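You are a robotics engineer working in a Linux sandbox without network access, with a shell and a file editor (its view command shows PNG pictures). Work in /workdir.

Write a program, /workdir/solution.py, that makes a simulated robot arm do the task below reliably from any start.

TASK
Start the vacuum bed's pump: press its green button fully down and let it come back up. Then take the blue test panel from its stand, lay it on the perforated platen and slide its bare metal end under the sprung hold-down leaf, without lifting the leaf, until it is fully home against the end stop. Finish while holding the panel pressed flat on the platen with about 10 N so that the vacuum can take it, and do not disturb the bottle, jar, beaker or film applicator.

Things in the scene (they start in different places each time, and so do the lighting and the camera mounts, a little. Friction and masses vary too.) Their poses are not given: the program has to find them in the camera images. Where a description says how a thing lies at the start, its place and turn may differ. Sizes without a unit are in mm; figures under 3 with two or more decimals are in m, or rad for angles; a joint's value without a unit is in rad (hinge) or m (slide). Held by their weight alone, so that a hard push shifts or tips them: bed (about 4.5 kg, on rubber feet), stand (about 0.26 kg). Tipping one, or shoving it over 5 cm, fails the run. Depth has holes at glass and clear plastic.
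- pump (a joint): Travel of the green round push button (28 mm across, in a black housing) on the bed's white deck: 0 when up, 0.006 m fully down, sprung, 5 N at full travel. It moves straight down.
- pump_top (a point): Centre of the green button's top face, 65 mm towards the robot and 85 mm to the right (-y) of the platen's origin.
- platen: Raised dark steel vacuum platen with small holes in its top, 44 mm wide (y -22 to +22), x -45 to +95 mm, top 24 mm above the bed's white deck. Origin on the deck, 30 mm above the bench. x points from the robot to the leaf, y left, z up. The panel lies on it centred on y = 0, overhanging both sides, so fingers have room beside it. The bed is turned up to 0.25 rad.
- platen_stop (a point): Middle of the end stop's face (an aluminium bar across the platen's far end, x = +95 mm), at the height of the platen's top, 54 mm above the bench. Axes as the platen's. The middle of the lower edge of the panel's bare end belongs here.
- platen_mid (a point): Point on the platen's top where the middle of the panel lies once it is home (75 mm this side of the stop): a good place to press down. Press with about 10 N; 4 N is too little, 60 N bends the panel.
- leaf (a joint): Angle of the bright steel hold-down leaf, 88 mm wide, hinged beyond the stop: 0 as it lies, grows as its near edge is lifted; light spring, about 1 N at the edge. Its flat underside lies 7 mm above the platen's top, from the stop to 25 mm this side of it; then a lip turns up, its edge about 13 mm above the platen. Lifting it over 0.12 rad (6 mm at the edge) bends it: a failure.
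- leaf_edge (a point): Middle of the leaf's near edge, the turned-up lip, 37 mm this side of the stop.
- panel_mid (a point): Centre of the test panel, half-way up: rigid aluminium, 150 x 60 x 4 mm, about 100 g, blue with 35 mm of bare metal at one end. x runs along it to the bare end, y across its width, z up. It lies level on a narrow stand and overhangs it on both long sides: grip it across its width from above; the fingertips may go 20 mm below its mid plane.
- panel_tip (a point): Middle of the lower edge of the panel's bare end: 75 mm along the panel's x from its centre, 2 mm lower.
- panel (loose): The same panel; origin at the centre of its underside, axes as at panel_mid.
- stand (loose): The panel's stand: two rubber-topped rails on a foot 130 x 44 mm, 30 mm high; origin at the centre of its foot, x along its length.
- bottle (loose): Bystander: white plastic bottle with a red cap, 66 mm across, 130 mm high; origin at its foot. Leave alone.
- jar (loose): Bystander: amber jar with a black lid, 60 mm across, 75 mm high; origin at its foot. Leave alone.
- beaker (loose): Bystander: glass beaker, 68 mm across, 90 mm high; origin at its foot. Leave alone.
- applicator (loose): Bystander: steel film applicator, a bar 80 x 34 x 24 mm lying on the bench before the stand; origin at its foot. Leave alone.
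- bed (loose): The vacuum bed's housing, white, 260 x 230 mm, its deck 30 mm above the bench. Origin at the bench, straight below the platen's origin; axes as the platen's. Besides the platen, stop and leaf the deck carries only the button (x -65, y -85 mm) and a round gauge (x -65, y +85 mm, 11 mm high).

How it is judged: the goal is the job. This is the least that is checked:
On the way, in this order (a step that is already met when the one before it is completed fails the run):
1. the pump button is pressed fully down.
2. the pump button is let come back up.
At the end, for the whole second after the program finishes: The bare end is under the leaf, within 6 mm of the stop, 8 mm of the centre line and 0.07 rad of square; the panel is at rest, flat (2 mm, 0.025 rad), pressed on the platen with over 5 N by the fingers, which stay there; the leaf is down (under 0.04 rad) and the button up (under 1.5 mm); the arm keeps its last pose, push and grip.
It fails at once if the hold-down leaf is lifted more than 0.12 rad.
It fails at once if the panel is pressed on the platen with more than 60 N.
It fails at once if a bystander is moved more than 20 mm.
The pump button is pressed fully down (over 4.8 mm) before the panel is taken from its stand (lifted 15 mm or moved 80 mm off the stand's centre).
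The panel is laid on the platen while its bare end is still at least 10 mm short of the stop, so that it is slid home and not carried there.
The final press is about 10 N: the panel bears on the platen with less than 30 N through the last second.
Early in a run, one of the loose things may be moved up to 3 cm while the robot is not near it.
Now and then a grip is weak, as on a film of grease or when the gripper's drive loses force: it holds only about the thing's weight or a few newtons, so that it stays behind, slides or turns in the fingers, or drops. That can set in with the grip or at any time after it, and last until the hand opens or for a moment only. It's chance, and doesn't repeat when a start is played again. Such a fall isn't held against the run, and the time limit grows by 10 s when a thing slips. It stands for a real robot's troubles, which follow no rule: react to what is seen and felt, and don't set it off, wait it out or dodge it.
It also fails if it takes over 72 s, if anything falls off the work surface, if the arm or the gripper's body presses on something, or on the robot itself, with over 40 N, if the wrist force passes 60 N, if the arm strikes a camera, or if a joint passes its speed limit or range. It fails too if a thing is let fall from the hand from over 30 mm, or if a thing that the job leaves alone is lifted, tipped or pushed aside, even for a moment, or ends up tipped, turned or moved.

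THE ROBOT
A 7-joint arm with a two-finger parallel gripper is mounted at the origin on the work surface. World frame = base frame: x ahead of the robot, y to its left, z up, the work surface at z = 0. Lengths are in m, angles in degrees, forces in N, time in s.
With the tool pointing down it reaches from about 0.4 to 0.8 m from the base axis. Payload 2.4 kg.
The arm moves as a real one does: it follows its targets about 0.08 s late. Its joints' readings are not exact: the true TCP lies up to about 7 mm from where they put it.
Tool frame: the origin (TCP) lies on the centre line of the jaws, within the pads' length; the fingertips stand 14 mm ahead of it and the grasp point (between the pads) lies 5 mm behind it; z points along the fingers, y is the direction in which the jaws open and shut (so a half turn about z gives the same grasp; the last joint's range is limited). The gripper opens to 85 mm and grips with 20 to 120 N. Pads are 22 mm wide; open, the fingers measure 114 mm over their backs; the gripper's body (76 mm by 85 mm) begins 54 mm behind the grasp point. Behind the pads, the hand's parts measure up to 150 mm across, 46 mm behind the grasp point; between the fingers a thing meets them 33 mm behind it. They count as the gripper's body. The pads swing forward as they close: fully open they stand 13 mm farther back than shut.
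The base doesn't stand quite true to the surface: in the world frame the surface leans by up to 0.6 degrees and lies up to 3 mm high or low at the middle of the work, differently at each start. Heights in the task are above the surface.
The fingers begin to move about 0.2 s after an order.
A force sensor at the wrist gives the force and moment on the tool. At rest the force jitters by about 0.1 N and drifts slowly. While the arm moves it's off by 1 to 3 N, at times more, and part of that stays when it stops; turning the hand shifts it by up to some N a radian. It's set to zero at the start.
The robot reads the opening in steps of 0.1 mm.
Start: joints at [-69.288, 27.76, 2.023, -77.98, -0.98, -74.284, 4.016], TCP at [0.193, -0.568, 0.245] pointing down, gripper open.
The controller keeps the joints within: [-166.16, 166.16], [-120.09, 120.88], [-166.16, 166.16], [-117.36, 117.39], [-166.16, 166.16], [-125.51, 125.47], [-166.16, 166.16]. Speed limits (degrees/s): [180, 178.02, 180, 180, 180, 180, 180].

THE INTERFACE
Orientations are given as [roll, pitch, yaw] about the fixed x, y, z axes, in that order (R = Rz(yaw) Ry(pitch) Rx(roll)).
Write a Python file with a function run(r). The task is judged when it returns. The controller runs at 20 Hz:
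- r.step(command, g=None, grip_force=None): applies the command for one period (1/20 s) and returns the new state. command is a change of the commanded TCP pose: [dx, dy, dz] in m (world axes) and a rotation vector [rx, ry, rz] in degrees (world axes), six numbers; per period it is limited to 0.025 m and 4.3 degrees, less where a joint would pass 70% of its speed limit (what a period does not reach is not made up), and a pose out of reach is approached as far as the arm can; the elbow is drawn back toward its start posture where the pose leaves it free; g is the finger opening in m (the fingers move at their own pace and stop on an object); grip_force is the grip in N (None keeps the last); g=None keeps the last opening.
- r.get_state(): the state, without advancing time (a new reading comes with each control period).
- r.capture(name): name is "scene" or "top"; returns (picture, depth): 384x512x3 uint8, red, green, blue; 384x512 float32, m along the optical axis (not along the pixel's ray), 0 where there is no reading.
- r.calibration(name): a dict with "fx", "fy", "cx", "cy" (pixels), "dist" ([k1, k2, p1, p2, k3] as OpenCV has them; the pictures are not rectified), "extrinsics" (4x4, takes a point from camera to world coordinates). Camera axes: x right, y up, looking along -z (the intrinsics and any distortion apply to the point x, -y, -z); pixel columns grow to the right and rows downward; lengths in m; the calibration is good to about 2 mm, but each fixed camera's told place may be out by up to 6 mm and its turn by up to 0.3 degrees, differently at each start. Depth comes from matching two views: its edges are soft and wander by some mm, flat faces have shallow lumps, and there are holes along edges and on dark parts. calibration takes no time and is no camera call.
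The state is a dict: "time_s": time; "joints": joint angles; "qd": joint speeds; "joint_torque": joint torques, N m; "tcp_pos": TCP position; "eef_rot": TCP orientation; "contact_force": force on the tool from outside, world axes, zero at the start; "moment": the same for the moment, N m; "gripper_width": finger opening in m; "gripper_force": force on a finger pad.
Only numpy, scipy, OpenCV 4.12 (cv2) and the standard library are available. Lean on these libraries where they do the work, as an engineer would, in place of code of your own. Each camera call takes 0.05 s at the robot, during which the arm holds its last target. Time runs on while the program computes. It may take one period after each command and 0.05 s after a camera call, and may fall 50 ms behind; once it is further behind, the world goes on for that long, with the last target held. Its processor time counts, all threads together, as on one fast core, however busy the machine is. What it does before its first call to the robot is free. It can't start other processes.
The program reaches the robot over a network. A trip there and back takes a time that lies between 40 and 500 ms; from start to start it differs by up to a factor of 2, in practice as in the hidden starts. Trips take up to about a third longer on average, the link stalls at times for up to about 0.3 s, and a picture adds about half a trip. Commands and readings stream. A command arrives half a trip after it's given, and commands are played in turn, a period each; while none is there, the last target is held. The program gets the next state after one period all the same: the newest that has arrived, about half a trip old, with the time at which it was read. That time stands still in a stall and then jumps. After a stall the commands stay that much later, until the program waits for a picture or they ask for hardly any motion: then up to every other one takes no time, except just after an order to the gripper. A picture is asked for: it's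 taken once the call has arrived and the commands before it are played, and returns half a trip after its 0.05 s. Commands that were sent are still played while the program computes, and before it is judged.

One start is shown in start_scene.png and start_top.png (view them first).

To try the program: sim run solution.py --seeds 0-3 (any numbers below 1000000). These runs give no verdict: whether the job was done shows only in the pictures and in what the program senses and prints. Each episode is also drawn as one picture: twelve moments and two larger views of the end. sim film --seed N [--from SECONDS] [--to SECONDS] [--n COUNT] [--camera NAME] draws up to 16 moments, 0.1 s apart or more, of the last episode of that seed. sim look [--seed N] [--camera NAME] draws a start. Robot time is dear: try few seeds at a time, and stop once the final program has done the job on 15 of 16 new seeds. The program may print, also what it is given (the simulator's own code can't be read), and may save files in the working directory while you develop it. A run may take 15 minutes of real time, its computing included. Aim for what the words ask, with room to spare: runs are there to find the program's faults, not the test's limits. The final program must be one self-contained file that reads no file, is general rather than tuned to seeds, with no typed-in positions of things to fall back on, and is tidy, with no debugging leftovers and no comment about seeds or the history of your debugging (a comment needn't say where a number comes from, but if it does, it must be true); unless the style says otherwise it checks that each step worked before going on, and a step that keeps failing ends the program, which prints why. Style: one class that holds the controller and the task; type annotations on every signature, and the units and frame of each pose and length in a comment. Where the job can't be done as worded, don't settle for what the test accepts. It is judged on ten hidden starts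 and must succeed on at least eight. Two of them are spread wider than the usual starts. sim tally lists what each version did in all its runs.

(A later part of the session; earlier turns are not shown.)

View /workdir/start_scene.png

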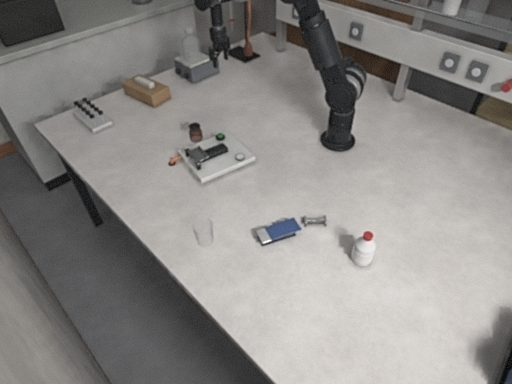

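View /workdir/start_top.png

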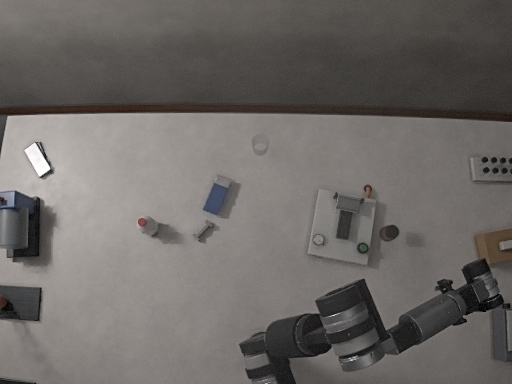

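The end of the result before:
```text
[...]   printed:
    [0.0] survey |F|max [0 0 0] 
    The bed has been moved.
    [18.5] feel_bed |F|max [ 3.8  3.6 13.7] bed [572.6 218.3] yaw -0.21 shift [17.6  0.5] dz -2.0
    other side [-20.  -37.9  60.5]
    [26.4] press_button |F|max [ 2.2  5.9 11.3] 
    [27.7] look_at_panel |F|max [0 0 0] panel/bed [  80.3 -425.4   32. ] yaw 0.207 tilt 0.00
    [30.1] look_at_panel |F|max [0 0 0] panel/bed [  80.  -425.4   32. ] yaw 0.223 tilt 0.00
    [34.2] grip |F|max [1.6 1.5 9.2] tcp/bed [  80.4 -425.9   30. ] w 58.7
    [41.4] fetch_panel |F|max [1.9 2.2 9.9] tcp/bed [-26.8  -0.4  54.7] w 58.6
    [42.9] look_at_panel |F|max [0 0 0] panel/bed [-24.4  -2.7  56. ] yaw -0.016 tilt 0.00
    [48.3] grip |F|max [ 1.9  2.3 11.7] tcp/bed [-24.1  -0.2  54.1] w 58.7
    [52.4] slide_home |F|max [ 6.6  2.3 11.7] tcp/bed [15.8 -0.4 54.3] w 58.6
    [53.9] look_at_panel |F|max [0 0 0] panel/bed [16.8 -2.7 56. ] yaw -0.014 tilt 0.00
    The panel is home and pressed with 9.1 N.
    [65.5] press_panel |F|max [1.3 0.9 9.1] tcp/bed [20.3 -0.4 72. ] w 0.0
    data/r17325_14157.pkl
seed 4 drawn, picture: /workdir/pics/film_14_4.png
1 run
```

View /workdir/pics/film_14_4.png

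```bash
cd /workdir; cat > tr.py <<'E'
import pickle,numpy as np,sys
np.set_printoptions(suppress=True,precision=1,linewidth=200)
d=pickle.load(open(sys.argv[1],'rb'));a,b,n=float(sys.argv[2]),float(sys.argv[3]),int(sys.argv[4])
for l in [l for l in d['log'] if a<=l['time_s']<=b][::n]:
    B=l['bed'];p=l['tcp_pos'].copy();p[2]-=l['bench']@[p[0],p[1],1]
    print(f"{l['time_s']:.2f}",l['tag'][:6],(p-B[:3,3])@B[:3,:3]*1e3,(l['cmd']-l['tcp_pos'])@B[:3,:3]*1e3,l['contact_force']@B[:3,:3],round(l['gripper_width']*1e3,1),round(l['gripper_force']))
E
f=data/r17325_14157.pkl; python3 tr.py $f 0 19 4; echo; python3 tr.py $f 23.5 26.5 1; echo;python3 tr.py $f 31 66 3
```

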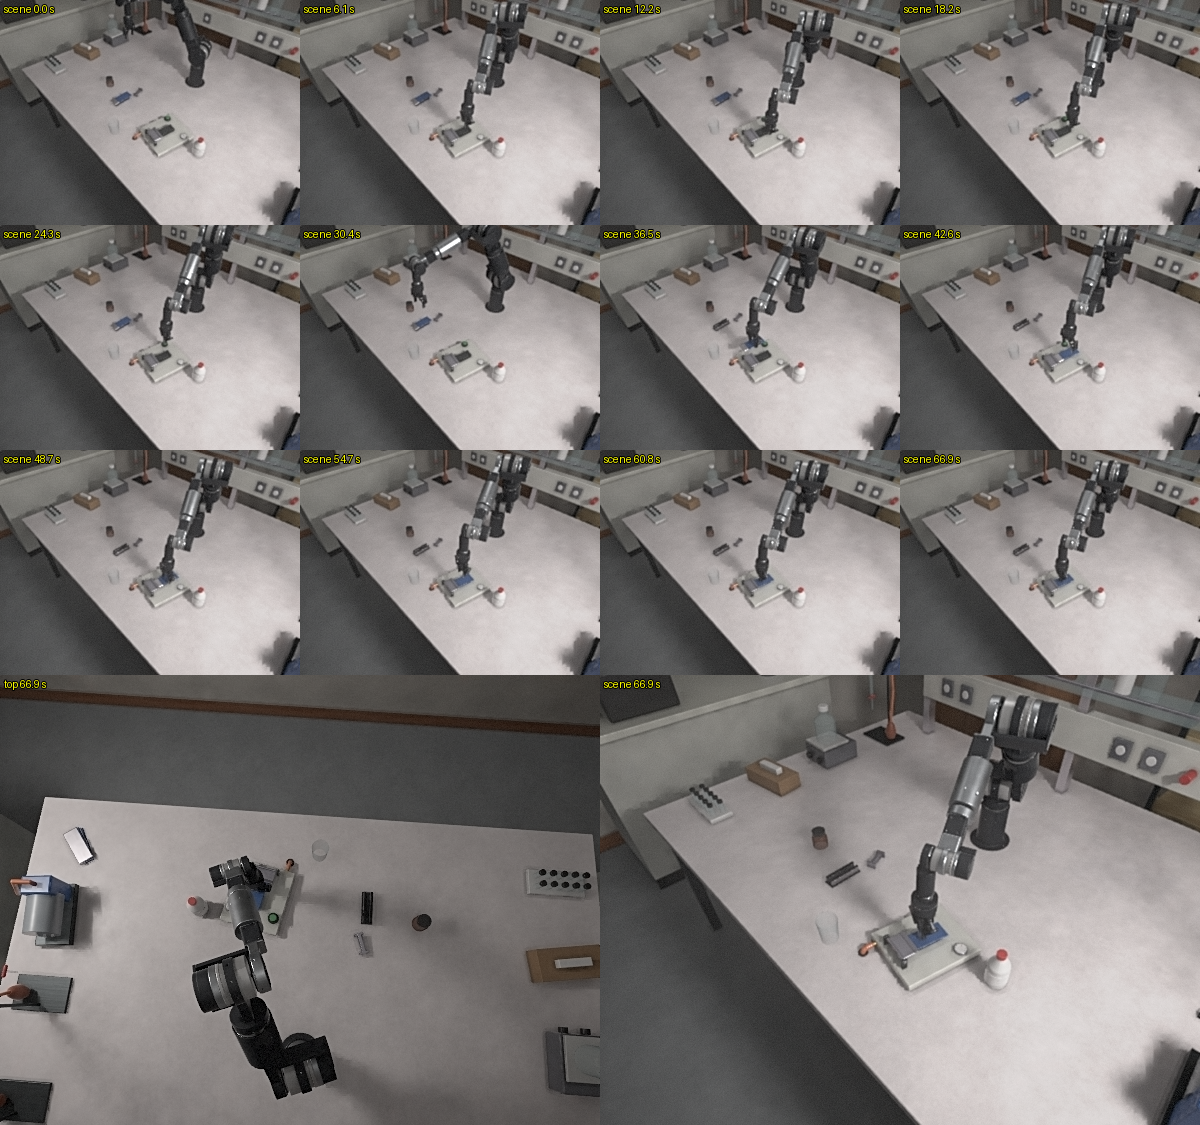

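```text
0.68 feel_b [-192.9 -846.5  236. ] [ 0. -0. -0.] [-0.   0.1  0. ] 85.4 0
0.88 feel_b [-192.8 -846.7  236.1] [ 1.4  1.3 -0.1] [ 0.1  0.2 -0. ] 85.4 0
1.07 feel_b [-189.4 -844.2  236.3] [10.   7.4 -1.1] [-0.2  0.2  0.4] 60.2 0
1.27 feel_b [-172.4 -831.9  235.8] [15.9 12.9 -1.8] [-0.2 -0.1 -0. ] 29.5 0
1.47 feel_b [-146.5 -811.1  234.5] [21.8 20.  -2.4] [ 0.2  0.  -0.9] 0.6 0
1.68 feel_b [-110.8 -778.   232.5] [23.6 25.8 -2.7] [-0.4 -0.1  0.4] 0.0 0
1.88 feel_b [ -72.  -735.   230.1] [24.5 32.9 -3.1] [ 0.8 -0.  -0.6] 0.0 0
2.07 feel_b [ -34.3 -683.   227.3] [24.3 42.2 -3.5] [0.6 0.3 1. ] 0.0 0
2.27 feel_b [   3.1 -615.6  223.9] [18.6 45.2 -3.6] [-0.1 -0.3 -0.4] 0.0 0
2.48 feel_b [  31.7 -542.1  220.3] [12.5 49.  -3.7] [ 0.9 -1.   0.4] 0.0 0
2.67 feel_b [  50.1 -463.3  216.5] [ 5.4 50.3 -3.8] [ 1.  -0.1  0.9] 0.0 0
2.88 feel_b [  57.  -382.9  212.6] [-1.8 49.1 -3.7] [ 0.3 -0.1 -0.7] 0.0 0
3.08 feel_b [  52.6 -305.   208.6] [-8.  45.5 -3.6] [ 0.6 -0.  -0.4] 0.0 0
3.27 feel_b [  38.4 -233.2  204.8] [-12.6  40.   -3.5] [1.9 0.1 0. ] 0.0 0
3.47 feel_b [  18.3 -172.7  201.4] [-16.   35.8  -3.3] [ 1.3 -0.3 -0.8] 0.0 0
3.67 feel_b [  -7.2 -118.   198.1] [-15.1  26.3  -2.9] [-0.1 -0.2 -0.7] 0.0 0
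3.88 feel_b [-31.6 -77.1 195.4] [-13.2  19.1  -2.5] [ 0.2  0.4 -0.8] 0.0 0
3.97 feel_b [-41.8 -62.1 194.4] [-20.5  26.9  -3.1] [ 0.7 -0.8 -0.7] 0.0 0
4.28 feel_b [-55.5 -43.6 193.1] [-17.1  20.8  -2.8] [ 1.8 -1.4 -0.2] 0.0 0
4.92 feel_b [-94.1 -16.5 191.3] [ 0.7  0.9 -2.2] [ 0.9 -0.1  0.1] 0.0 0
5.12 feel_b [-89.8 -14.8 186.3] [ 10.3   2.7 -17.7] [ 0.4 -0.   0.4] 0.0 0
5.33 feel_b [-70.7 -10.2 157.3] [ 16.7   3.9 -25.9] [ 0.4 -0.3  0.5] 0.0 0
5.53 feel_b [-44.7  -4.5 117.6] [ 14.8   2.8 -20.7] [ 0.9 -0.  -1.2] 0.0 0
5.72 feel_b [-25.   -1.   87.6] [ 5.   1.  -4.6] [ 1.4 -0.2 -0.1] 0.0 0
5.92 feel_b [-19.6  -1.3  82.7] [-0.4  1.3  0.3] [ 0.8 -0.4 -0.1] 0.0 0
6.12 feel_b [-19.9  -0.4  84.1] [-0.1  0.4 -1.1] [ 0.8 -0.2 -0.2] 0.0 0
6.33 feel_b [-19.6  -0.2  85.1] [-0.4  0.2 -2.7] [ 0.7 -0.3  0. ] 0.0 0
6.53 feel_b [-19.7  -0.2  83.5] [-0.3  0.2 -2.4] [ 0.9 -0.2 -0.1] 0.0 0
6.72 feel_b [-19.8  -0.3  81.3] [-0.2  0.3 -2.4] [ 0.8 -0.   0. ] 0.0 0
6.92 feel_b [-19.8  -0.3  79.1] [-0.2  0.3 -2.2] [ 1.  -0.   0.2] 0.0 0
7.12 feel_b [-19.8  -0.3  77. ] [-0.2  0.3 -2.2] [ 0.9 -0.3 -0.1] 0.0 0
7.33 feel_b [-19.8  -0.3  75. ] [-0.2  0.3 -2.2] [1.1 0.  0.2] 0.0 0
7.53 feel_b [-19.8  -0.3  72.9] [-0.2  0.3 -2.2] [ 0.8 -0.2  0.2] 0.0 0
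7.72 feel_b [-19.8  -0.3  70.8] [-0.2  0.3 -2.2] [ 0.8 -0.1  0.1] 0.0 0
7.92 feel_b [-19.8  -0.3  68.7] [-0.2  0.3 -2.2] [ 0.8  0.1 -0. ] 0.0 0
8.12 feel_b [-19.8  -0.3  66.6] [-0.2  0.3 -2.2] [ 0.8 -0.2  0. ] 0.0 0
8.32 feel_b [-19.8  -0.3  68. ] [-0.2  0.3 -1.3] [-3.3 -1.3 13.7] 0.0 7
8.53 feel_b [-19.8  -0.3  68.7] [-0.2  0.3  3.3] [ 0.6 -0.2 -0.4] 0.0 0
8.72 feel_b [-19.4   1.6  73.1] [-0.2 11.9 -1.4] [ 0.7 -0.7  0.2] 0.0 0
8.93 feel_b [-18.3  21.7  73.5] [-1.4 16.7 -2.3] [0.9 0.2 0.3] 0.0 0
9.12 feel_b [-20.   44.9  71.6] [ 0.   1.6 -0.7] [0.8 0.1 0.5] 0.0 0
9.32 feel_b [-20.5  47.3  71.5] [ 0.5 -0.8 -0.5] [ 0.7 -0.1  0.3] 0.0 0
9.53 feel_b [-19.9  45.8  71.6] [-0.1  0.7 -0.6] [ 0.8 -0.4  0.1] 0.0 0
9.72 feel_b [-19.7  46.1  72.1] [-0.3  0.4 -2.7] [ 0.7 -0.2 -0. ] 0.0 0
9.93 feel_b [-20.   46.   70.6] [-0.   0.5 -2.4] [ 0.8 -0.2  0.2] 0.0 0
10.12 feel_b [-19.8  46.2  68.7] [-0.2  0.3 -2.4] [ 0.7 -0.1  0.1] 0.0 0
10.32 feel_b [-19.5  46.4  66.9] [-0.5  0.1 -2.4] [ 0.7 -0.3 -0.1] 0.0 0
10.53 feel_b [-19.3  46.6  65.1] [-0.7 -0.1 -2.4] [ 0.6 -0.3 -0. ] 0.0 0
10.72 feel_b [-19.7  46.3  63.1] [-0.3  0.2 -2.4] [ 0.6 -0.4 -0.1] 0.0 0
10.93 feel_b [-19.8  46.2  61. ] [-0.2  0.3 -2. ] [ 0.7 -0.1 -0.1] 0.0 0
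11.12 feel_b [-19.9  46.1  59.8] [-0.1  0.4 -0.8] [ 0.8 -0.2  0.1] 0.0 0
11.32 feel_b [-20.   45.9  59.8] [-0.  -0.8 -0.8] [ 0.6 -0.1 -0. ] 0.0 0
11.53 feel_b [-20.1  44.6  59.2] [ 0.1 -0.6 -0.2] [ 0.8 -0.1 -0.1] 0.0 0
11.72 feel_b [-20.3  43.4  59.2] [ 0.3 -0.6 -0.2] [ 0.9 -0.  -0. ] 0.0 0
11.93 feel_b [-20.2  42.5  59.8] [ 0.2 -0.6 -0.8] [ 0.7 -0.2  0.3] 0.0 0
12.12 feel_b [-20.2  41.6  59.9] [ 0.2 -0.7 -0.9] [ 0.9 -0.1 -0. ] 0.0 0
12.32 feel_b [-19.9  40.5  59.9] [-0.1 -0.6 -0.9] [0.8 0.  0.2] 0.0 0
12.53 feel_b [-19.8  39.1  59.9] [-0.2 -0.5 -0.9] [ 0.9 -0.2  0. ] 0.0 0
12.72 feel_b [-19.8  37.7  59.9] [-0.2 -0.5 -1. ] [ 0.7 -0.   0.1] 0.0 0
12.93 feel_b [-19.8  36.3  59.9] [-0.2 -0.5 -1. ] [ 0.6 -0.2  0.1] 0.0 0
13.12 feel_b [-19.8  34.9  59.9] [-0.2 -0.5 -1. ] [ 0.8 -0.1 -0.1] 0.0 0
13.32 feel_b [-19.9  34.6  60. ] [-0.1 -0.8 -1. ] [ 1.1  2.8 -0.7] -0.0 1
13.52 feel_b [-19.9  29.5  60.1] [-0.1  4.7 -1.1] [ 1.1  2.1 -0.9] -0.0 1
13.72 feel_b [-19.   34.1  60.5] [-5.3  2.5 -1.5] [ 0.9 -0.   0.2] 0.0 0
13.93 feel_b [-31.   35.9  58.9] [-19.4   1.2   0.3] [ 1.2 -0.3 -0.1] 0.0 0
14.12 feel_b [-60.9  36.1  59.5] [-11.1   0.4  -0.4] [ 0.6  0.9 -0.2] 0.0 0
14.32 feel_b [-73.6  36.3  60.2] [ 0.9 -7.4 -1.2] [ 0.4  0.2 -0.1] 0.0 0
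14.53 feel_b [-73.1  21.8  59.4] [  0.3 -14.3  -0.3] [ 1.  -0.5  0.7] 0.0 0
14.72 feel_b [-72.6   0.7  60.1] [-0.4 -0.7 -1.1] [ 0.6 -0.7 -0.3] 0.0 0
14.93 feel_b [-72.5  -1.2  60.3] [-0.5  1.2 -1.3] [ 0.7 -0.1  0. ] 0.0 0
15.12 feel_b [-72.1  -0.9  60.2] [ 0.3  0.9 -1.2] [ 0.8 -0.1 -0.1] 0.0 0
15.32 feel_b [-70.8  -0.4  60. ] [ 0.5  0.4 -1. ] [ 0.7 -0.3 -0.1] 0.0 0
15.53 feel_b [-70.    0.   59.9] [ 0.6 -0.  -0.9] [ 0.6 -0.3  0.1] 0.0 0
15.72 feel_b [-69.3   0.2  60. ] [ 0.6 -0.2 -0.9] [ 0.6 -0.4  0.2] 0.0 0
15.93 feel_b [-68.6   0.1  60. ] [ 0.6 -0.1 -1. ] [ 0.7 -0.3  0.1] 0.0 0
16.12 feel_b [-67.7  -0.2  60. ] [ 0.5  0.2 -1. ] [ 0.6 -0.2 -0.1] 0.0 0
16.32 feel_b [-66.6  -0.3  60. ] [ 0.5  0.3 -1. ] [ 0.5 -0.3 -0.1] 0.0 0
16.52 feel_b [-65.5  -0.4  60. ] [ 0.5  0.4 -1. ] [ 0.6 -0.3  0.2] 0.0 0
16.73 feel_b [-64.5  -0.3  60. ] [ 0.5  0.3 -1. ] [ 0.7 -0.3 -0.1] 0.0 0
16.93 feel_b [-63.4  -0.3  60. ] [ 0.5  0.3 -1. ] [ 0.6 -0.2  0.1] 0.0 0
17.12 feel_b [-62.4  -0.3  60. ] [ 0.5  0.3 -1. ] [ 0.4 -0.2  0. ] 0.0 0
17.32 feel_b [-61.3  -0.3  60. ] [ 0.5  0.3 -1. ] [ 0.7 -0.1  0.2] 0.0 0
17.52 feel_b [-60.3  -0.3  60.1] [ 0.5  0.3 -1. ] [ 0.6  0.  -0. ] 0.0 0
17.73 feel_b [-59.2  -0.4  60.1] [ 0.5  0.4 -1. ] [ 0.7 -0.   0. ] 0.0 0
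17.93 feel_b [-58.1  -0.4  60.1] [ 0.5  0.4 -1. ] [ 0.6 -0.   0.1] 0.0 0
18.12 feel_b [-57.5  -0.4  60.1] [ 0.7  0.4 -0.9] [-1.5  0.3  1.5] 0.0 1
18.32 feel_b [-56.   -0.4  60. ] [-2.5  0.4 -0.9] [-3.6  0.3  3.3] 0.0 2
18.52 extra [-59.3  -1.2  59.4] [-2.7  0.2 -0.4] [ 0.7 -0.6 -0.1] 0.0 0
18.73 extra [-62.2  -5.   59.8] [ -0.9 -15.2  -0.7] [1.1 0.6 0.1] 0.0 0
18.93 extra [-64.1 -29.5  59.9] [-0.8 -9.5 -0.9] [ 0.7 -0.2  0.2] 0.0 0

23.52 press_ [-64.8 -85.3  68.2] [-0.2  0.3 -1.5] [ 0.6 -0.3  0.2] 0.0 0
23.57 press_ [-64.8 -85.3  68. ] [-0.2  0.3 -1.5] [ 0.8 -0.4  0. ] 0.0 0
23.62 press_ [-64.8 -85.3  67.7] [-0.2  0.3 -1.5] [ 0.6 -0.3  0.2] 0.0 0
23.68 press_ [-64.8 -85.3  67.5] [-0.2  0.3 -1.5] [ 0.6 -0.4  0. ] 0.0 0
23.73 press_ [-64.8 -85.3  67.3] [-0.2  0.3 -1.5] [ 0.7 -0.3  0.2] 0.0 0
23.77 press_ [-64.8 -85.3  67.1] [-0.2  0.3 -1.5] [ 0.7 -0.3  0.1] 0.0 0
23.82 press_ [-64.8 -85.3  66.9] [-0.2  0.3 -1.5] [ 0.7 -0.3  0.3] 0.0 0
23.88 press_ [-64.8 -85.3  66.6] [-0.2  0.3 -1.5] [ 0.7 -0.3  0.3] 0.0 0
23.93 press_ [-64.8 -85.3  66.4] [-0.2  0.3 -1.5] [ 0.6 -0.3  0.1] 0.0 0
23.98 press_ [-64.8 -85.3  66.2] [-0.2  0.3 -1.5] [ 0.6 -0.3  0.1] 0.0 0
24.02 press_ [-64.8 -85.3  66. ] [-0.2  0.3 -1.5] [ 0.4 -0.2  1.4] 0.0 1
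24.07 press_ [-64.8 -85.3  65.9] [-0.2  0.3 -1.5] [ 0.3 -0.3  1.7] 0.0 1
24.12 press_ [-64.8 -85.3  65.7] [-0.2  0.3 -1.5] [ 0.2 -0.2  1.8] 0.0 1
24.18 press_ [-64.8 -85.3  65.5] [-0.2  0.3 -1.5] [ 0.2 -0.3  1.8] 0.0 1
24.23 press_ [-64.8 -85.3  65.3] [-0.2  0.3 -1.5] [ 0.1 -0.3  2. ] 0.0 1
24.27 press_ [-64.8 -85.3  65.1] [-0.2  0.3 -1.5] [ 0.1 -0.4  2.1] 0.0 1
24.32 press_ [-64.8 -85.3  64.9] [-0.2  0.3 -1.5] [ 0.2 -0.3  2.1] 0.0 1
24.38 press_ [-64.8 -85.3  64.7] [-0.2  0.3 -1.5] [ 0.1 -0.4  2.2] 0.0 1
24.43 press_ [-64.8 -85.3  64.5] [-0.2  0.3 -1.5] [ 0.1 -0.4  2.2] 0.0 1
24.48 press_ [-64.8 -85.3  64.3] [-0.2  0.3 -1.5] [ 0.2 -0.3  2.4] 0.0 1
24.52 press_ [-64.8 -85.3  64.2] [-0.2  0.3 -1.5] [-0.1 -0.2  2.4] 0.0 1
24.57 press_ [-64.8 -85.3  63.9] [-0.2  0.3 -1.5] [-0.2 -0.3  2.6] 0.0 1
24.62 press_ [-64.8 -85.3  63.7] [-0.2  0.3 -1.5] [-0.1 -0.2  2.7] 0.0 1
24.68 press_ [-64.8 -85.3  63.5] [-0.2  0.3 -1.5] [-0.1 -0.2  2.8] 0.0 1
24.73 press_ [-64.8 -85.3  63.3] [-0.2  0.3 -1.5] [-0.1 -0.3  3. ] 0.0 1
24.77 press_ [-64.8 -85.3  63.1] [-0.2  0.3 -1.5] [-0.  -0.3  3.3] 0.0 1
24.82 press_ [-64.8 -85.3  62.9] [-0.2  0.3 -1.5] [-0.1 -0.4  3.3] 0.0 2
24.88 press_ [-64.8 -85.4  62.7] [-0.2  0.4 -1.5] [-0.3 -0.5  3.3] 0.0 2
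24.93 press_ [-64.8 -85.3  62.5] [-0.2  0.3 -1.5] [-0.3 -0.5  3.4] 0.0 2
24.98 press_ [-64.8 -85.3  62.3] [-0.2  0.3 -1.5] [-0.3 -0.6  3.5] 0.0 2
25.02 press_ [-64.8 -85.4  62.1] [-0.2  0.4 -1.5] [-0.2 -0.6  3.6] 0.0 2
25.07 press_ [-64.9 -85.4  61.9] [-0.1  0.4 -1.5] [-0.2 -0.6  3.8] 0.0 2
25.12 press_ [-64.9 -85.3  61.7] [-0.1  0.3 -1.5] [-0.3 -0.5  3.9] 0.0 2
25.18 press_ [-64.9 -85.4  61.5] [-0.1  0.4 -1.5] [-0.4 -0.5  4. ] 0.0 2
25.23 press_ [-64.8 -85.4  61.3] [-0.2  0.4 -1.5] [-0.4 -0.5  4.1] 0.0 2
25.27 press_ [-64.9 -85.4  61.1] [-0.1  0.4 -1.5] [-0.7 -0.5  4.2] 0.0 2
25.32 press_ [-64.9 -85.4  60.9] [-0.1  0.4 -1.5] [-0.7 -0.7  4.3] 0.0 2
25.38 press_ [-64.9 -85.4  60.7] [-0.1  0.4 -1.5] [-0.6 -0.7  4.6] 0.0 2
25.43 press_ [-64.9 -85.4  60.5] [-0.1  0.4 -1.5] [-0.8 -0.6  4.5] 0.0 2
25.48 press_ [-64.9 -85.4  60.3] [-0.1  0.4 -1.5] [-0.8 -0.7  4.7] 0.0 2
25.52 press_ [-64.9 -85.4  60.1] [-0.1  0.4 -1.5] [-0.8 -0.8  4.9] 0.0 2
25.57 press_ [-64.9 -85.4  59.9] [-0.1  0.4 -1.5] [-1.1 -0.7  7. ] 0.0 3
25.62 press_ [-64.9 -85.4  59.8] [-0.1  0.4 -1.6] [-1.5 -0.6  9.3] 0.0 5
25.68 press_ [-64.8 -85.4  59.8] [-0.2  0.4 -0.7] [-1.9 -0.7 10.4] 0.0 5
25.73 press_ [-64.8 -85.4  59.8] [-0.2  0.4 -0.6] [-2.1 -0.8 11.3] 0.0 6
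25.77 press_ [-64.8 -85.4  59.8] [-0.2  0.4 -0.6] [-1.9 -0.7 11.1] 0.0 5
25.82 press_ [-64.9 -85.4  59.8] [-0.1  0.4 -0.6] [-1.8 -0.5 10.8] 0.0 5
25.88 press_ [-64.9 -85.4  59.8] [-0.1  0.4 -0.5] [-1.9 -0.6 10.7] 0.0 5
25.93 press_ [-64.9 -85.4  59.8] [-0.1  0.4 -0.5] [-1.6 -0.6 10.7] 0.0 5
25.98 press_ [-64.9 -85.4  59.8] [-0.1  0.3 -0.1] [-1.7 -0.5 10.6] 0.0 5
26.02 press_ [-64.9 -85.4  59.8] [-0.1  0.2  0.8] [-1.6 -0.5 10.4] 0.0 5
26.07 press_ [-64.9 -85.4  59.8] [-0.   0.1  1.7] [-1.5 -0.1 10. ] 0.0 5
26.12 press_ [-64.9 -85.4  60. ] [0.  0.  1.9] [0.3 0.4 4.8] 0.0 2
26.18 press_ [-64.9 -85.4  60.4] [0.1 0.1 1.4] [1.1 0.9 4.7] -0.0 2
26.23 press_ [-64.9 -85.4  60.9] [0.1 0.1 0.9] [1.4 1.3 4.3] -0.0 2
26.27 press_ [-64.9 -85.4  61.3] [0.1 0.1 0.6] [1.7 1.6 3.9] -0.0 2
26.32 press_ [-64.9 -85.4  61.5] [0.1 0.1 0.3] [1.5 1.6 3.7] -0.0 2
26.38 press_ [-64.9 -85.4  61.8] [0.1 0.1 0.1] [1.3 1.7 3.6] -0.0 2
26.43 press_ [-64.9 -85.5  61.9] [ 0.1  0.1 -0.1] [1.4 1.9 3.5] -0.0 2
26.48 extra [-64.9 -85.4  62.1] [0.1 0.1 0.7] [1.4 1.8 3.5] -0.0 2

31.00 grip [  80.2 -424.8  123.1] [ -0.2  -0.6 -20.8] [ 0.6  0.  -0.9] 85.0 0
31.15 grip [  79.5 -424.7   99.9] [ 0.4 -0.6 -6.9] [ 1.1  0.5 -0.4] 85.0 0
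31.30 grip [  79.9 -425.2   92.7] [ 0.1 -0.2 -8.4] [ 0.7 -0.2  0.3] 85.0 0
31.45 grip [  81.5 -425.8   84.4] [ -1.6   0.4 -20. ] [0.5 0.1 0.5] 85.0 0
31.60 grip [  80.1 -425.6   62.3] [ -0.2   0.3 -15.3] [ 1.  -0.1 -0.4] 85.0 0
31.75 grip [  79.2 -425.6   45. ] [ 0.8  0.2 -2. ] [ 0.7  0.  -0.7] 85.0 0
31.90 grip [  79.5 -425.7   42.6] [0.5 0.3 0.4] [ 0.9 -0.3 -0.4] 85.0 0
32.05 grip [  80.  -425.7   43.4] [-0.   0.4 -0.4] [ 0.9 -0.2  0.2] 85.0 0
32.20 grip [  80.4 -425.7   44. ] [-0.4  0.4 -1. ] [ 0.9 -0.2  0.1] 85.0 0
32.35 grip [  80.2 -425.7   43.9] [-0.2  0.3 -2.5] [ 0.8 -0.2  0. ] 85.0 0
32.50 grip [  80.6 -425.7   43.4] [-0.6  0.4 -2.7] [ 0.7 -0.3 -0.1] 85.0 0
32.65 grip [  80.5 -425.7   42.3] [-0.5  0.4 -2.6] [ 0.7 -0.1  0. ] 85.0 0
32.80 grip [  80.3 -425.7   40.8] [-0.3  0.4 -2.5] [ 0.9 -0.   0.2] 85.0 0
32.95 grip [  80.2 -425.7   39.2] [-0.2  0.4 -2.4] [ 0.7 -0.5 -0. ] 85.0 0
33.10 grip [  80.1 -425.7   37.4] [-0.2  0.3 -2.4] [ 0.7 -0.3  0.2] 85.0 0
33.25 grip [  80.1 -425.7   35.7] [-0.2  0.3 -2.4] [ 1.2 -0.3  0.2] 85.0 0
33.40 grip [  80.1 -425.7   33.9] [-0.2  0.3 -2.4] [ 0.9 -0.2 -0.2] 85.0 0
33.55 grip [  80.1 -425.7   32.1] [-0.2  0.3 -2.4] [0.8 0.  0. ] 85.0 0
33.70 grip [  80.1 -425.7   30.4] [-0.1  0.3 -1.4] [ 1.1 -0.3  0.3] 85.0 0
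33.85 grip [  80.  -425.7   29.7] [-0.1  0.3 -0.8] [ 1.  -0.2  0.1] 85.0 0
34.00 grip [  80.1 -425.7   29.7] [-0.1  0.3 -0.7] [ 0.9 -0.2  0.1] 73.9 0
34.15 grip [  80.4 -425.9   30. ] [-0.4  0.6 -1.1] [1.  1.5 9.2] 58.7 41
34.30 fetch_ [  80.4 -425.9   30. ] [-0.4  0.6 -0.1] [-0.6  0.6  9.6] 58.7 41
34.45 fetch_ [  80.1 -425.8   30.8] [-0.1  0.4 12.9] [ 1.4 -0.5 -2. ] 58.6 43
34.60 fetch_ [  77.6 -425.4   43.9] [ 2.3  0.1 23.1] [ 1.2  0.3 -1.3] 58.6 43
34.75 fetch_ [  79.9 -425.7   70.4] [ 0.1  0.3 18.1] [ 0.7  0.  -1.2] 58.6 43
34.90 fetch_ [  80.6 -425.8   91.9] [-0.6  0.4  5.1] [ 0.5 -0.8 -0.4] 58.6 43
35.05 fetch_ [  80.7 -425.6   99. ] [-0.   5.6 -2. ] [ 1.1 -0.1 -0.6] 58.6 43
35.20 fetch_ [  81.3 -421.    98.9] [ 1.1 17.  -2. ] [ 0.6 -1.1 -0.7] 58.6 43
35.35 fetch_ [  83.1 -403.3   98.7] [ 1.1 25.  -1.6] [ 0.6 -1.1 -1.8] 58.6 43
35.50 fetch_ [  84.3 -375.9   97.8] [ 0.7 31.9 -0.7] [ 1.  -0.3 -0.5] 58.6 43
35.65 fetch_ [  84.8 -340.7   97.1] [-1.5 37.9  0. ] [ 1.  -0.5 -0.5] 58.6 43
35.80 fetch_ [  82.8 -298.9   97.2] [-4.7 41.8  0. ] [ 1.8 -0.2 -1.5] 58.6 43
35.95 fetch_ [  77.2 -252.7   97.2] [-8.5 43.3  0. ] [ 2.  -1.8 -1. ] 58.6 43
36.10 fetch_ [  67.4 -204.8   97.3] [-12.   42.5   0. ] [ 0.2  0.7 -1.8] 58.6 43
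36.25 fetch_ [  53.7 -157.7   97.3] [-14.6  39.4   0. ] [ 1.9  0.3 -0.3] 58.6 43
36.40 fetch_ [  37.  -114.    97.2] [-15.7  34.4   0. ] [ 0.9  0.1 -1. ] 58.6 43
36.55 fetch_ [ 19.  -75.7  97.1] [-15.1  28.1   0. ] [ 0.9  0.1 -0.8] 58.6 43
36.70 fetch_ [  1.7 -44.4  97.1] [-12.6  20.9   0. ] [ 0.1  0.2 -1.6] 58.6 43
36.85 fetch_ [-13.  -20.9  97. ] [-8.6 13.2  0. ] [ 1.1  0.  -1.4] 58.6 43
37.00 fetch_ [-23.1  -6.   97.1] [-3.6  5.5 -0.1] [ 0.7 -0.1 -1.5] 58.6 43
37.15 fetch_ [-27.2   0.   97.5] [ 0.2 -0.  -2.5] [ 0.7  0.1 -1.1] 58.6 43
37.27 fetch_ [-26.9   0.5  97.2] [ -0.1  -0.5 -11.1] [ 0.3 -0.2 -0.5] 58.6 43
37.27 fetch_ [-26.9   0.5  97.2] [ -0.1  -0.5 -23.2] [ 0.3 -0.2 -0.5] 58.6 43
37.60 fetch_ [-26.8   0.6  89.4] [ -0.2  -0.6 -24.5] [ 0.4 -0.1 -0.2] 58.6 43
37.75 fetch_ [-27.1   0.4  77.4] [  0.1  -0.4 -14.4] [ 1.4 -0.  -0.5] 58.6 43
37.89 fetch_ [-27.6  -0.3  66.6] [ 0.6  0.3 -3.6] [ 0.7 -0.4 -1.3] 58.6 43
38.05 fetch_ [-27.1  -0.6  63.3] [ 0.1  0.6 -0.3] [ 0.8 -0.2 -0.8] 58.6 43
38.20 fetch_ [-27.   -0.6  63.3] [ 0.   0.6 -0.8] [ 0.7 -0.2 -0.8] 58.6 43
38.34 fetch_ [-26.7  -0.4  63.3] [-0.3  0.4 -1.6] [ 0.8 -0.2 -0.9] 58.6 43
38.50 fetch_ [-26.4  -0.2  63.3] [-0.6  0.2 -1.8] [ 0.8 -0.2 -0.8] 58.6 43
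38.65 fetch_ [-26.5  -0.4  63. ] [-0.5  0.4 -1.6] [ 0.8 -0.5 -0.9] 58.6 43
38.80 fetch_ [-26.6  -0.5  62.5] [-0.4  0.5 -1.4] [ 0.6 -0.3 -1. ] 58.6 43
38.95 fetch_ [-26.6  -0.5  62.1] [-0.4  0.5 -1.4] [ 0.6 -0.3 -1. ] 58.6 43
39.10 fetch_ [-26.6  -0.6  61.6] [-0.4  0.6 -1.4] [ 0.9 -0.2 -1. ] 58.6 43
39.25 fetch_ [-26.6  -0.6  61.1] [-0.4  0.6 -1.4] [ 0.7 -0.2 -0.9] 58.6 43
39.40 fetch_ [-26.6  -0.6  60.6] [-0.4  0.6 -1.4] [ 0.7 -0.3 -0.8] 58.6 43
39.55 fetch_ [-26.6  -0.6  60. ] [-0.4  0.6 -1.4] [ 0.8 -0.3 -0.9] 58.6 43
39.70 fetch_ [-26.7  -0.6  59.5] [-0.3  0.6 -1.4] [ 0.9 -0.2 -0.8] 58.6 43
39.85 fetch_ [-26.7  -0.6  59. ] [-0.3  0.6 -1.4] [ 0.7 -0.1 -0.9] 58.6 43
40.00 fetch_ [-26.7  -0.6  58.5] [-0.3  0.6 -1.4] [ 0.7 -0.2 -0.9] 58.6 43
40.15 fetch_ [-26.8  -0.4  57.9] [-0.2  0.4 -1.4] [ 0.7 -0.2 -1. ] 58.6 43
40.19 fetch_ [-26.8  -0.3  57.8] [-0.2  0.3 -1.6] [ 0.6 -0.2 -1. ] 58.6 43
40.45 fetch_ [-26.9  -0.2  57.2] [-0.1  0.2 -1.5] [ 0.7 -0.1 -0.8] 58.6 43
40.60 fetch_ [-26.8  -0.4  56.7] [-0.2  0.4 -1.4] [ 0.8 -0.3 -0.9] 58.6 43
40.75 fetch_ [-26.8  -0.4  56.4] [-0.2  0.4 -1.5] [ 0.9 -0.3 -0.9] 58.6 43
40.90 fetch_ [-26.8  -0.4  55.9] [-0.2  0.4 -1.4] [ 0.9 -0.3 -0.9] 58.6 43
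41.05 fetch_ [-26.8  -0.4  55.5] [-0.2  0.4 -1.4] [ 0.8 -0.2 -0.8] 58.6 43
41.20 fetch_ [-26.8  -0.4  55. ] [-0.2  0.4 -1.4] [ 0.6 -0.3 -0.9] 58.6 43
41.35 fetch_ [-26.8  -0.4  54.7] [-0.2  0.4 -1.5] [ 0.5 -0.5  1.9] 58.6 43
41.50 extra [-26.7  -0.4  54.7] [-0.3  0.4 -0.2] [-0.1 -0.8  3.8] 58.6 43
41.65 extra [-26.8  -0.4  54.7] [-0.2  0.4 -0.2] [ 0.3 -0.4  3.8] 58.6 43
41.80 extra [-26.9  -0.4  54.6] [-0.1  0.4 -0.2] [ 0.9 -0.3 -0.2] 71.3 0
41.95 extra [-27.1  -0.4  54.6] [ 0.1  0.4 -0.2] [ 0.9 -0.3  0.1] 85.0 0
42.10 extra [-27.1  -0.4  54.9] [0.1 0.4 0.7] [ 0.8 -0.3 -0.1] 85.0 0
42.25 extra [-27.4  -0.6  55.7] [ 0.4  0.6 16.5] [ 1.  -0.2 -0.4] 85.0 0
42.40 extra [-28.4  -1.3  68.7] [ 1.4  1.3 35. ] [ 0.6  0.2 -1. ] 85.0 0
42.55 extra [-27.5  -0.7  99.9] [ 0.5  0.7 40.9] [ 0.7 -0.3 -0.8] 85.0 0
42.70 extra [-27.2  -0.5 137.7] [ 0.2  0.5 34.6] [ 1.3 -0.1  0.7] 85.0 0
42.85 extra [-26.9  -0.3 171.4] [-0.1  0.3 17.5] [1.6 0.1 0.8] 85.0 0
43.31 grip [-26.9  -0.2 191.4] [-0.1  0.2 -2.5] [ 0.7 -0.3 -0.3] 85.0 0
43.46 grip [-26.3  -0.1 189.5] [ -0.1   0.1 -15.2] [ 0.6 -0.2  1. ] 85.0 0
43.61 grip [-25.9   0.4 172.4] [  0.3  -0.4 -23.3] [ 0.9 -0.4  0.4] 85.0 0
43.75 grip [-26.    0.4 147.1] [  1.3  -0.4 -20.9] [ 2.  -0.2 -0.6] 85.0 0
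43.90 grip [-25.8   0.2 124.3] [ 1.4 -0.2 -7.3] [ 1.4 -0.6 -1.5] 85.0 0
44.06 grip [-24.9  -0.1 116.3] [ 0.5  0.1 -8. ] [ 0.8 -0.   0.1] 85.0 0
44.21 grip [-23.2   0.4 108.2] [ -1.2  -0.4 -19.7] [ 0.8 -0.6  0.6] 85.0 0
44.36 grip [-24.2  -0.5  86.2] [ -0.2   0.5 -15.2] [ 0.5 -0.5 -0.5] 85.0 0
44.51 grip [-25.   -1.   69.1] [ 0.6  1.  -2.1] [ 0.7 -0.4 -0.6] 85.0 0
44.66 grip [-24.7  -0.9  66.5] [0.3 0.9 0.4] [ 0.8 -0.3 -0. ] 85.0 0
44.81 grip [-24.5  -0.9  67.1] [ 0.1  0.9 -0.9] [ 0.9 -0.  -0.1] 85.0 0
44.96 grip [-23.9  -0.4  67.4] [-0.5  0.4 -2.1] [ 0.7 -0.  -0.3] 85.0 0
45.11 grip [-23.6  -0.2  67.4] [-0.8  0.2 -2.2] [ 0.8 -0.3  0. ] 85.0 0
45.25 grip [-23.7  -0.3  66.9] [-0.7  0.3 -1.9] [ 0.6 -0.4 -0.1] 85.0 0
45.41 grip [-23.8  -0.3  66.3] [-0.6  0.3 -1.7] [ 0.8 -0.3  0.1] 85.0 0
45.56 grip [-24.2  -0.4  65.5] [-0.3  0.4 -1.6] [ 0.8 -0.3 -0.1] 85.0 0
45.71 grip [-24.3  -0.3  64.7] [-0.1  0.3 -1.6] [ 0.7 -0.1  0.1] 85.0 0
45.86 grip [-24.2  -0.5  64. ] [-0.2  0.5 -1.6] [ 0.8 -0.4  0.2] 85.0 0
46.01 grip [-24.2  -0.5  63.2] [-0.2  0.5 -1.6] [ 0.7 -0.3 -0. ] 85.0 0
46.16 grip [-24.2  -0.5  62.4] [-0.2  0.5 -1.6] [ 0.6 -0.4 -0.1] 85.0 0
46.31 grip [-24.2  -0.5  61.6] [-0.2  0.5 -1.6] [ 0.8 -0.3  0.1] 85.0 0
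46.46 grip [-24.2  -0.4  60.8] [-0.2  0.4 -1.6] [ 0.9 -0.3 -0.1] 85.0 0
46.61 grip [-24.2  -0.4  60. ] [-0.2  0.4 -1.6] [ 0.8 -0.3  0.1] 85.0 0
46.76 grip [-24.2  -0.4  59.2] [-0.2  0.4 -1.6] [ 1.  -0.1  0.1] 85.0 0
46.91 grip [-24.3  -0.3  58.4] [-0.1  0.3 -1.6] [ 0.8 -0.   0.1] 85.0 0
47.06 grip [-24.3  -0.3  57.6] [-0.1  0.3 -1.6] [ 0.9 -0.2 -0. ] 85.0 0
47.21 grip [-24.3  -0.3  56.8] [-0.1  0.3 -1.6] [ 0.9 -0.4  0.1] 85.0 0
47.36 grip [-24.3  -0.3  56. ] [-0.1  0.3 -1.6] [ 0.7 -0.4  0.1] 85.0 0
47.51 grip [-24.3  -0.3  55.2] [-0.1  0.3 -1.6] [ 0.7 -0.4 -0.1] 85.0 0
47.66 grip [-24.3  -0.3  54.4] [-0.1  0.3 -1.5] [ 1.  -0.3 -0.1] 85.0 0
47.81 grip [-24.3  -0.3  53.8] [-0.1  0.3 -0.9] [ 0.9 -0.2 -0.2] 85.0 0
47.96 grip [-24.3  -0.3  53.8] [-0.1  0.3 -0.9] [ 0.8 -0.2  0. ] 85.0 0
48.11 grip [-24.3  -0.3  53.8] [-0.1  0.3 -0.9] [ 0.9 -0.2 -0. ] 67.0 0
48.26 grip [-24.1  -0.2  54.1] [-0.3  0.2 -1.2] [ 0.2  1.  11.7] 58.7 42
48.41 slide_ [-24.1  -0.2  54.1] [ 2.5  0.2 -0.9] [ 0.1  1.  11.3] 58.7 42
48.56 slide_ [-22.2  -0.2  54.2] [ 2.2  0.2 -0.8] [ 0.1 -0.4  3.7] 58.7 42
48.70 slide_ [-20.1  -0.6  54.2] [ 2.4  0.6 -0.8] [ 0.1 -0.2  1.7] 58.6 42
48.86 slide_ [-17.2  -0.8  54.3] [ 2.5  0.8 -0.8] [ 0.5 -0.4  1.9] 58.6 42
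49.01 slide_ [-14.2  -0.6  54.3] [ 2.2  0.6 -0.8] [ 0.6 -0.5  1.4] 58.6 42
49.16 slide_ [-11.5  -0.6  54.3] [ 2.1  0.6 -0.8] [ 0.3 -0.1  0.4] 58.6 43
49.31 slide_ [-8.7 -0.5 54.3] [ 2.3  0.5 -0.9] [ 0.5 -0.4  0.2] 58.6 43
49.46 slide_ [-5.8 -0.4 54.3] [ 2.3  0.4 -0.9] [ 0.5 -0.3  0.5] 58.6 43
49.61 slide_ [-2.9 -0.4 54.3] [ 2.2  0.4 -1. ] [ 0.9 -0.4 -0. ] 58.6 43
49.76 slide_ [-0.1 -0.4 54.3] [ 2.2  0.4 -1. ] [ 0.6 -0.1  0.4] 58.6 43
49.91 slide_ [ 2.8 -0.3 54.3] [ 2.2  0.3 -1. ] [ 0.3 -0.1  0.5] 58.6 43
50.05 slide_ [ 5.6 -0.3 54.3] [ 2.4  0.3 -1.1] [ 0.5 -0.5  1. ] 58.6 43
50.21 slide_ [ 8.5 -0.3 54.3] [ 2.2  0.3 -1.1] [ 0.5 -0.4  1.5] 58.6 43
50.36 slide_ [11.4 -0.3 54.3] [ 2.2  0.3 -1.1] [0.1 0.1 1.6] 58.6 43
50.51 slide_ [14.3 -0.3 54.3] [ 0.4  0.3 -1.1] [ 0.5 -0.2  2.2] 58.6 43
50.66 slide_ [15.2 -0.3 54.3] [ 0.9  0.3 -1. ] [ 0.1 -0.1  2.5] 58.6 43
50.81 slide_ [15.7 -0.3 54.3] [ 1.   0.3 -1. ] [-2.7 -1.   4.9] 58.6 43
50.96 slide_ [15.7 -0.3 54.3] [ 1.1  0.3 -0.8] [-3.9 -1.1  5.2] 58.6 43
51.11 slide_ [15.7 -0.3 54.3] [ 1.2  0.3 -0.7] [-4.3 -1.1  4.5] 58.6 43
51.26 slide_ [15.7 -0.3 54.3] [ 1.3  0.3 -0.6] [-4.4 -0.9  4.3] 58.6 43
51.41 slide_ [15.7 -0.3 54.3] [ 1.5  0.3 -0.5] [-4.5 -1.   4. ] 58.6 43
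51.56 slide_ [15.8 -0.3 54.3] [ 1.6  0.3 -0.5] [-4.8 -1.1  3.8] 58.6 43
51.71 slide_ [15.8 -0.3 54.3] [ 1.8  0.3 -0.4] [-5.1 -1.   3.7] 58.6 43
51.86 slide_ [15.8 -0.3 54.3] [ 1.9  0.3 -0.3] [-5.4 -1.1  3.6] 58.6 43
52.01 slide_ [15.8 -0.3 54.3] [ 2.   0.3 -0.3] [-5.7 -1.1  3.5] 58.6 43
52.16 slide_ [15.8 -0.3 54.3] [ 2.2  0.3 -0.2] [-5.9 -1.1  3.4] 58.6 43
52.31 slide_ [15.8 -0.4 54.3] [ 2.3  0.4 -0.2] [-6.2 -1.3  3.4] 58.6 43
52.46 extra [15.8 -0.4 54.3] [-0.3  0.4 -0.1] [-6.4 -1.4  3.3] 58.6 43
52.60 extra [15.7 -0.3 54.3] [-0.2  0.3 -0.1] [-1.7 -0.8  2.1] 58.6 43
52.76 extra [16.2 -0.  54.3] [-0.7  0.  -0.2] [ 1.  -0.1 -0.1] 70.2 0
52.91 extra [16.1 -0.1 54.7] [-0.6  0.1 -0.6] [ 0.9 -0.2 -0.2] 85.0 0
53.06 extra [16.  -0.3 55. ] [-0.5  0.3  0.3] [ 0.8 -0.3 -0. ] 85.0 0
53.21 extra [15.2 -0.7 57. ] [ 0.3  0.7 14.9] [ 1.1 -0.3 -0.7] 85.0 0
53.36 extra [14.5 -1.6 75.5] [ 1.   1.6 27.9] [ 0.7 -0.9 -0.6] 85.0 0
53.51 extra [ 15.6  -1.5 110.1] [-0.1  1.5 30.6] [ 0.5 -0.6 -0.3] 85.0 0
53.66 extra [ 15.8  -1.1 148. ] [-0.3  1.1 24.3] [1.4 0.1 0.2] 85.0 0
53.81 extra [ 16.   -0.5 178.5] [-0.5  0.5 10.3] [ 0.4 -0.2 -0.4] 85.0 0
54.23 press_ [ 15.8  -0.5 191.4] [-0.2  0.5 -2.4] [ 1.  -0.1 -0.3] 85.0 0
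54.38 press_ [ 16.3  -0.2 189.5] [ -0.    0.2 -15.7] [ 0.9 -0.5  1. ] 85.0 0
54.53 press_ [ 16.9   0.6 171.9] [  0.6  -0.6 -25.8] [ 0.5 -0.4  0.2] 67.0 0
54.68 press_ [ 17.    1.1 142. ] [  1.8  -1.1 -25.6] [ 0.3  0.2 -0. ] 44.7 0
54.83 press_ [ 17.7   0.9 112.4] [  2.1  -0.9 -16.2] [ 0.1 -0.7 -0.1] 21.0 0
54.98 press_ [18.5  0.2 94. ] [ 1.5 -0.2 -2. ] [ 0.6 -0.3 -0.6] 0.3 0
55.13 press_ [19.5 -0.2 91.7] [0.5 0.2 0.3] [ 1.  -0.2 -0.3] 0.0 0
55.28 press_ [19.8 -0.3 92.4] [ 0.2  0.3 -0.4] [ 0.9 -0.2 -0.1] 0.0 0
55.43 press_ [20.  -0.3 92.8] [ 0.   0.3 -0.8] [ 0.9 -0.1 -0.3] 0.0 0
55.58 press_ [20.  -0.3 92.9] [-0.   0.3 -3.9] [ 0.8 -0.1 -0.2] 0.0 0
55.73 press_ [21.3  0.6 90.8] [ -1.3  -0.6 -11.8] [1.1 0.1 0.7] 0.0 0
55.88 press_ [20.3 -0.4 79.6] [-0.3  0.4 -3.6] [ 0.5 -0.4 -0.5] 0.0 0
56.03 press_ [19.9 -0.7 76.2] [ 0.1  0.7 -0.2] [ 0.9 -0.1  0.1] 0.0 0
56.18 press_ [19.9 -0.7 76.2] [ 0.1  0.7 -0.6] [ 0.9 -0.2 -0. ] 0.0 0
56.33 press_ [20.1 -0.5 76.2] [-0.1  0.5 -1.2] [ 0.9 -0.1 -0.2] 0.0 0
56.48 press_ [20.3 -0.4 76.2] [-0.3  0.4 -1.3] [ 1.  -0.2 -0.1] 0.0 0
56.63 press_ [20.4 -0.3 76.2] [-0.4  0.3 -1.5] [ 0.9 -0.4 -0.1] 0.0 0
56.78 press_ [20.5 -0.4 76.2] [-0.5  0.4 -1.6] [ 1.  -0.2 -0.2] 0.0 0
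56.93 press_ [20.6 -0.3 76.2] [-0.6  0.3 -1.8] [ 1.1 -0.4 -0.1] 0.0 0
57.08 press_ [20.4 -0.4 75.7] [-0.4  0.4 -1.4] [ 0.9 -0.3 -0.1] 0.0 0
57.23 press_ [20.3 -0.5 75.3] [-0.3  0.5 -1.2] [ 0.9 -0.3  0. ] 0.0 0
57.38 press_ [20.3 -0.5 75.1] [-0.3  0.5 -1.1] [ 0.9 -0.3 -0. ] 0.0 0
57.53 press_ [20.3 -0.5 75. ] [-0.3  0.5 -1.1] [ 0.9 -0.2 -0.1] 0.0 0
57.68 press_ [20.2 -0.5 74.8] [-0.2  0.5 -1.1] [ 0.9 -0.1 -0. ] 0.0 0
57.83 press_ [20.2 -0.5 74.7] [-0.2  0.5 -1.1] [ 1.  -0.1 -0. ] 0.0 0
57.98 press_ [20.2 -0.5 74.5] [-0.2  0.5 -1.1] [ 1.  -0.3 -0.1] 0.0 0
58.13 press_ [20.2 -0.5 74.4] [-0.2  0.5 -1.1] [ 0.8 -0.2  0.1] 0.0 0
58.27 press_ [20.2 -0.5 74.2] [-0.2  0.5 -1.1] [ 0.9 -0.2  0. ] 0.0 0
58.43 press_ [20.2 -0.5 74.1] [-0.2  0.5 -1.1] [ 1.  -0.3 -0. ] 0.0 0
58.58 press_ [20.2 -0.5 73.9] [-0.2  0.5 -1.1] [ 1.1 -0.3 -0. ] 0.0 0
58.73 press_ [20.2 -0.5 73.8] [-0.2  0.5 -1.1] [ 1.  -0.3  0.1] 0.0 0
58.88 press_ [20.1 -0.2 73.6] [-0.1  0.2 -1.1] [ 1.  -0.1  0.2] 0.0 0
59.03 press_ [20.1 -0.2 73.4] [-0.1  0.2 -1.1] [ 0.9 -0.2  0.1] 0.0 0
59.18 press_ [20.1 -0.2 73.3] [-0.1  0.2 -1.1] [ 0.9 -0.1  0.2] 0.0 0
59.33 press_ [20.1 -0.3 73.1] [-0.1  0.3 -1.1] [ 0.8 -0.1  0.1] 0.0 0
59.48 press_ [20.1 -0.3 73. ] [-0.1  0.3 -1.1] [ 0.9 -0.2  0.2] 0.0 0
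59.63 press_ [20.1 -0.3 72.8] [-0.1  0.3 -1.1] [ 1.  -0.   0.2] 0.0 0
59.78 press_ [20.1 -0.3 72.7] [-0.1  0.3 -1.1] [ 1.  -0.1  0. ] 0.0 0
59.93 press_ [20.1 -0.3 72.5] [-0.1  0.3 -1.1] [ 0.8 -0.1  0. ] 0.0 0
60.08 press_ [20.2 -0.4 72.4] [-0.2  0.4 -1.1] [ 1.  -0.1  0.1] 0.0 0
60.23 press_ [20.2 -0.4 72.2] [-0.2  0.4 -1.1] [ 0.9 -0.2  0.1] 0.0 0
60.38 press_ [20.2 -0.4 72.1] [-0.2  0.4 -1.1] [ 0.8 -0.2  0.7] 0.0 0
60.53 press_ [20.2 -0.4 72.1] [-0.2  0.4 -1.2] [ 0.5 -0.3  1.7] 0.0 1
60.68 press_ [20.3 -0.4 72.1] [-0.3  0.4 -0.2] [ 0.2 -0.5  3. ] 0.0 1
60.83 press_ [20.3 -0.4 72. ] [-0.3  0.4 -0.3] [ 0.1 -0.5  3.4] 0.0 2
60.98 press_ [20.3 -0.4 72. ] [-0.3  0.4 -0.5] [ 0.5 -0.4  3.1] 0.0 2
61.13 press_ [20.3 -0.4 72.1] [-0.3  0.4 -0.6] [ 0.9 -0.   3. ] 0.0 1
61.28 press_ [20.3 -0.4 72.1] [-0.3  0.4 -0.7] [1.2 0.  2.8] 0.0 1
61.43 press_ [20.3 -0.4 72.1] [-0.3  0.4 -0.9] [ 1.3 -0.1  2.8] 0.0 1
61.58 press_ [20.3 -0.4 72.1] [-0.3  0.4 -1. ] [1.1 0.  2.8] 0.0 1
61.73 press_ [20.3 -0.4 72.1] [-0.3  0.4 -1.2] [ 1.3 -0.   2.7] 0.0 1
61.88 press_ [20.3 -0.4 72.1] [-0.3  0.4 -1.3] [1.2 0.  2.8] 0.0 1
62.03 press_ [20.3 -0.4 72.1] [-0.3  0.4 -1.5] [1.1 0.1 2.8] 0.0 1
62.18 press_ [20.3 -0.4 72.1] [-0.3  0.4 -1.6] [1.2 0.  2.7] 0.0 1
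62.33 press_ [20.3 -0.4 72. ] [-0.3  0.4 -1.7] [ 0.6 -0.2  5. ] 0.0 2
62.48 press_ [20.3 -0.4 72. ] [-0.3  0.4 -1.8] [ 0.2 -0.3  5.9] 0.0 3
62.63 press_ [20.3 -0.4 72. ] [-0.3  0.4 -1.9] [ 0.3 -0.5  6.2] 0.0 3
62.78 press_ [20.3 -0.4 72. ] [-0.3  0.4 -1.9] [ 0.1 -0.4  6.6] 0.0 3
62.93 press_ [20.3 -0.4 72. ] [-0.3  0.4 -2. ] [ 0.  -0.6  6.9] 0.0 3
63.08 press_ [20.3 -0.4 72. ] [-0.3  0.4 -2. ] [-0.2 -0.7  7. ] 0.0 3
63.23 press_ [20.3 -0.4 72. ] [-0.3  0.4 -2.1] [-0.2 -0.7  7.2] 0.0 4
63.38 press_ [20.3 -0.4 72. ] [-0.3  0.4 -2.1] [-0.4 -0.8  7.5] 0.0 4
63.53 press_ [20.3 -0.4 72. ] [-0.3  0.4 -2.2] [-0.5 -0.7  7.7] 0.0 4
63.68 press_ [20.3 -0.4 72. ] [-0.3  0.4 -2.2] [-0.4 -0.8  8. ] 0.0 4
63.83 press_ [20.3 -0.4 72. ] [-0.3  0.4 -2.3] [-0.5 -0.8  8.1] 0.0 4
63.98 press_ [20.3 -0.4 72. ] [-0.3  0.4 -2.3] [-0.6 -0.8  8.3] 0.0 4
64.13 press_ [20.3 -0.4 72. ] [-0.3  0.4 -2.3] [-0.6 -0.9  8.5] 0.0 4
64.28 press_ [20.3 -0.4 72. ] [-0.3  0.4 -2.4] [-0.8 -1.   8.6] 0.0 4
64.43 press_ [20.3 -0.4 72. ] [-0.3  0.4 -2.4] [-0.7 -0.9  8.7] 0.0 4
64.58 press_ [20.3 -0.4 72. ] [-0.3  0.4 -2.4] [-0.7 -0.9  8.7] 0.0 4
64.73 press_ [20.3 -0.4 72. ] [-0.3  0.4 -2.4] [-0.8 -1.   8.9] 0.0 4
64.88 press_ [20.3 -0.4 72. ] [-0.3  0.4 -2.4] [-0.8 -0.8  9. ] 0.0 4
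65.03 press_ [20.3 -0.4 72. ] [-0.3  0.4 -2.4] [-0.8 -0.9  9. ] 0.0 4
65.15 press_ [20.3 -0.4 72. ] [-0.3  0.4 -2.4] [-0.8 -1.   9.1] 0.0 4
65.33 press_ [20.3 -0.4 72. ] [-0.3  0.4 -2.4] [-0.8 -1.   9. ] 0.0 4
65.48 press_ [20.3 -0.4 72. ] [-0.3  0.4 -2.4] [-0.9 -0.9  9.1] 0.0 4
```

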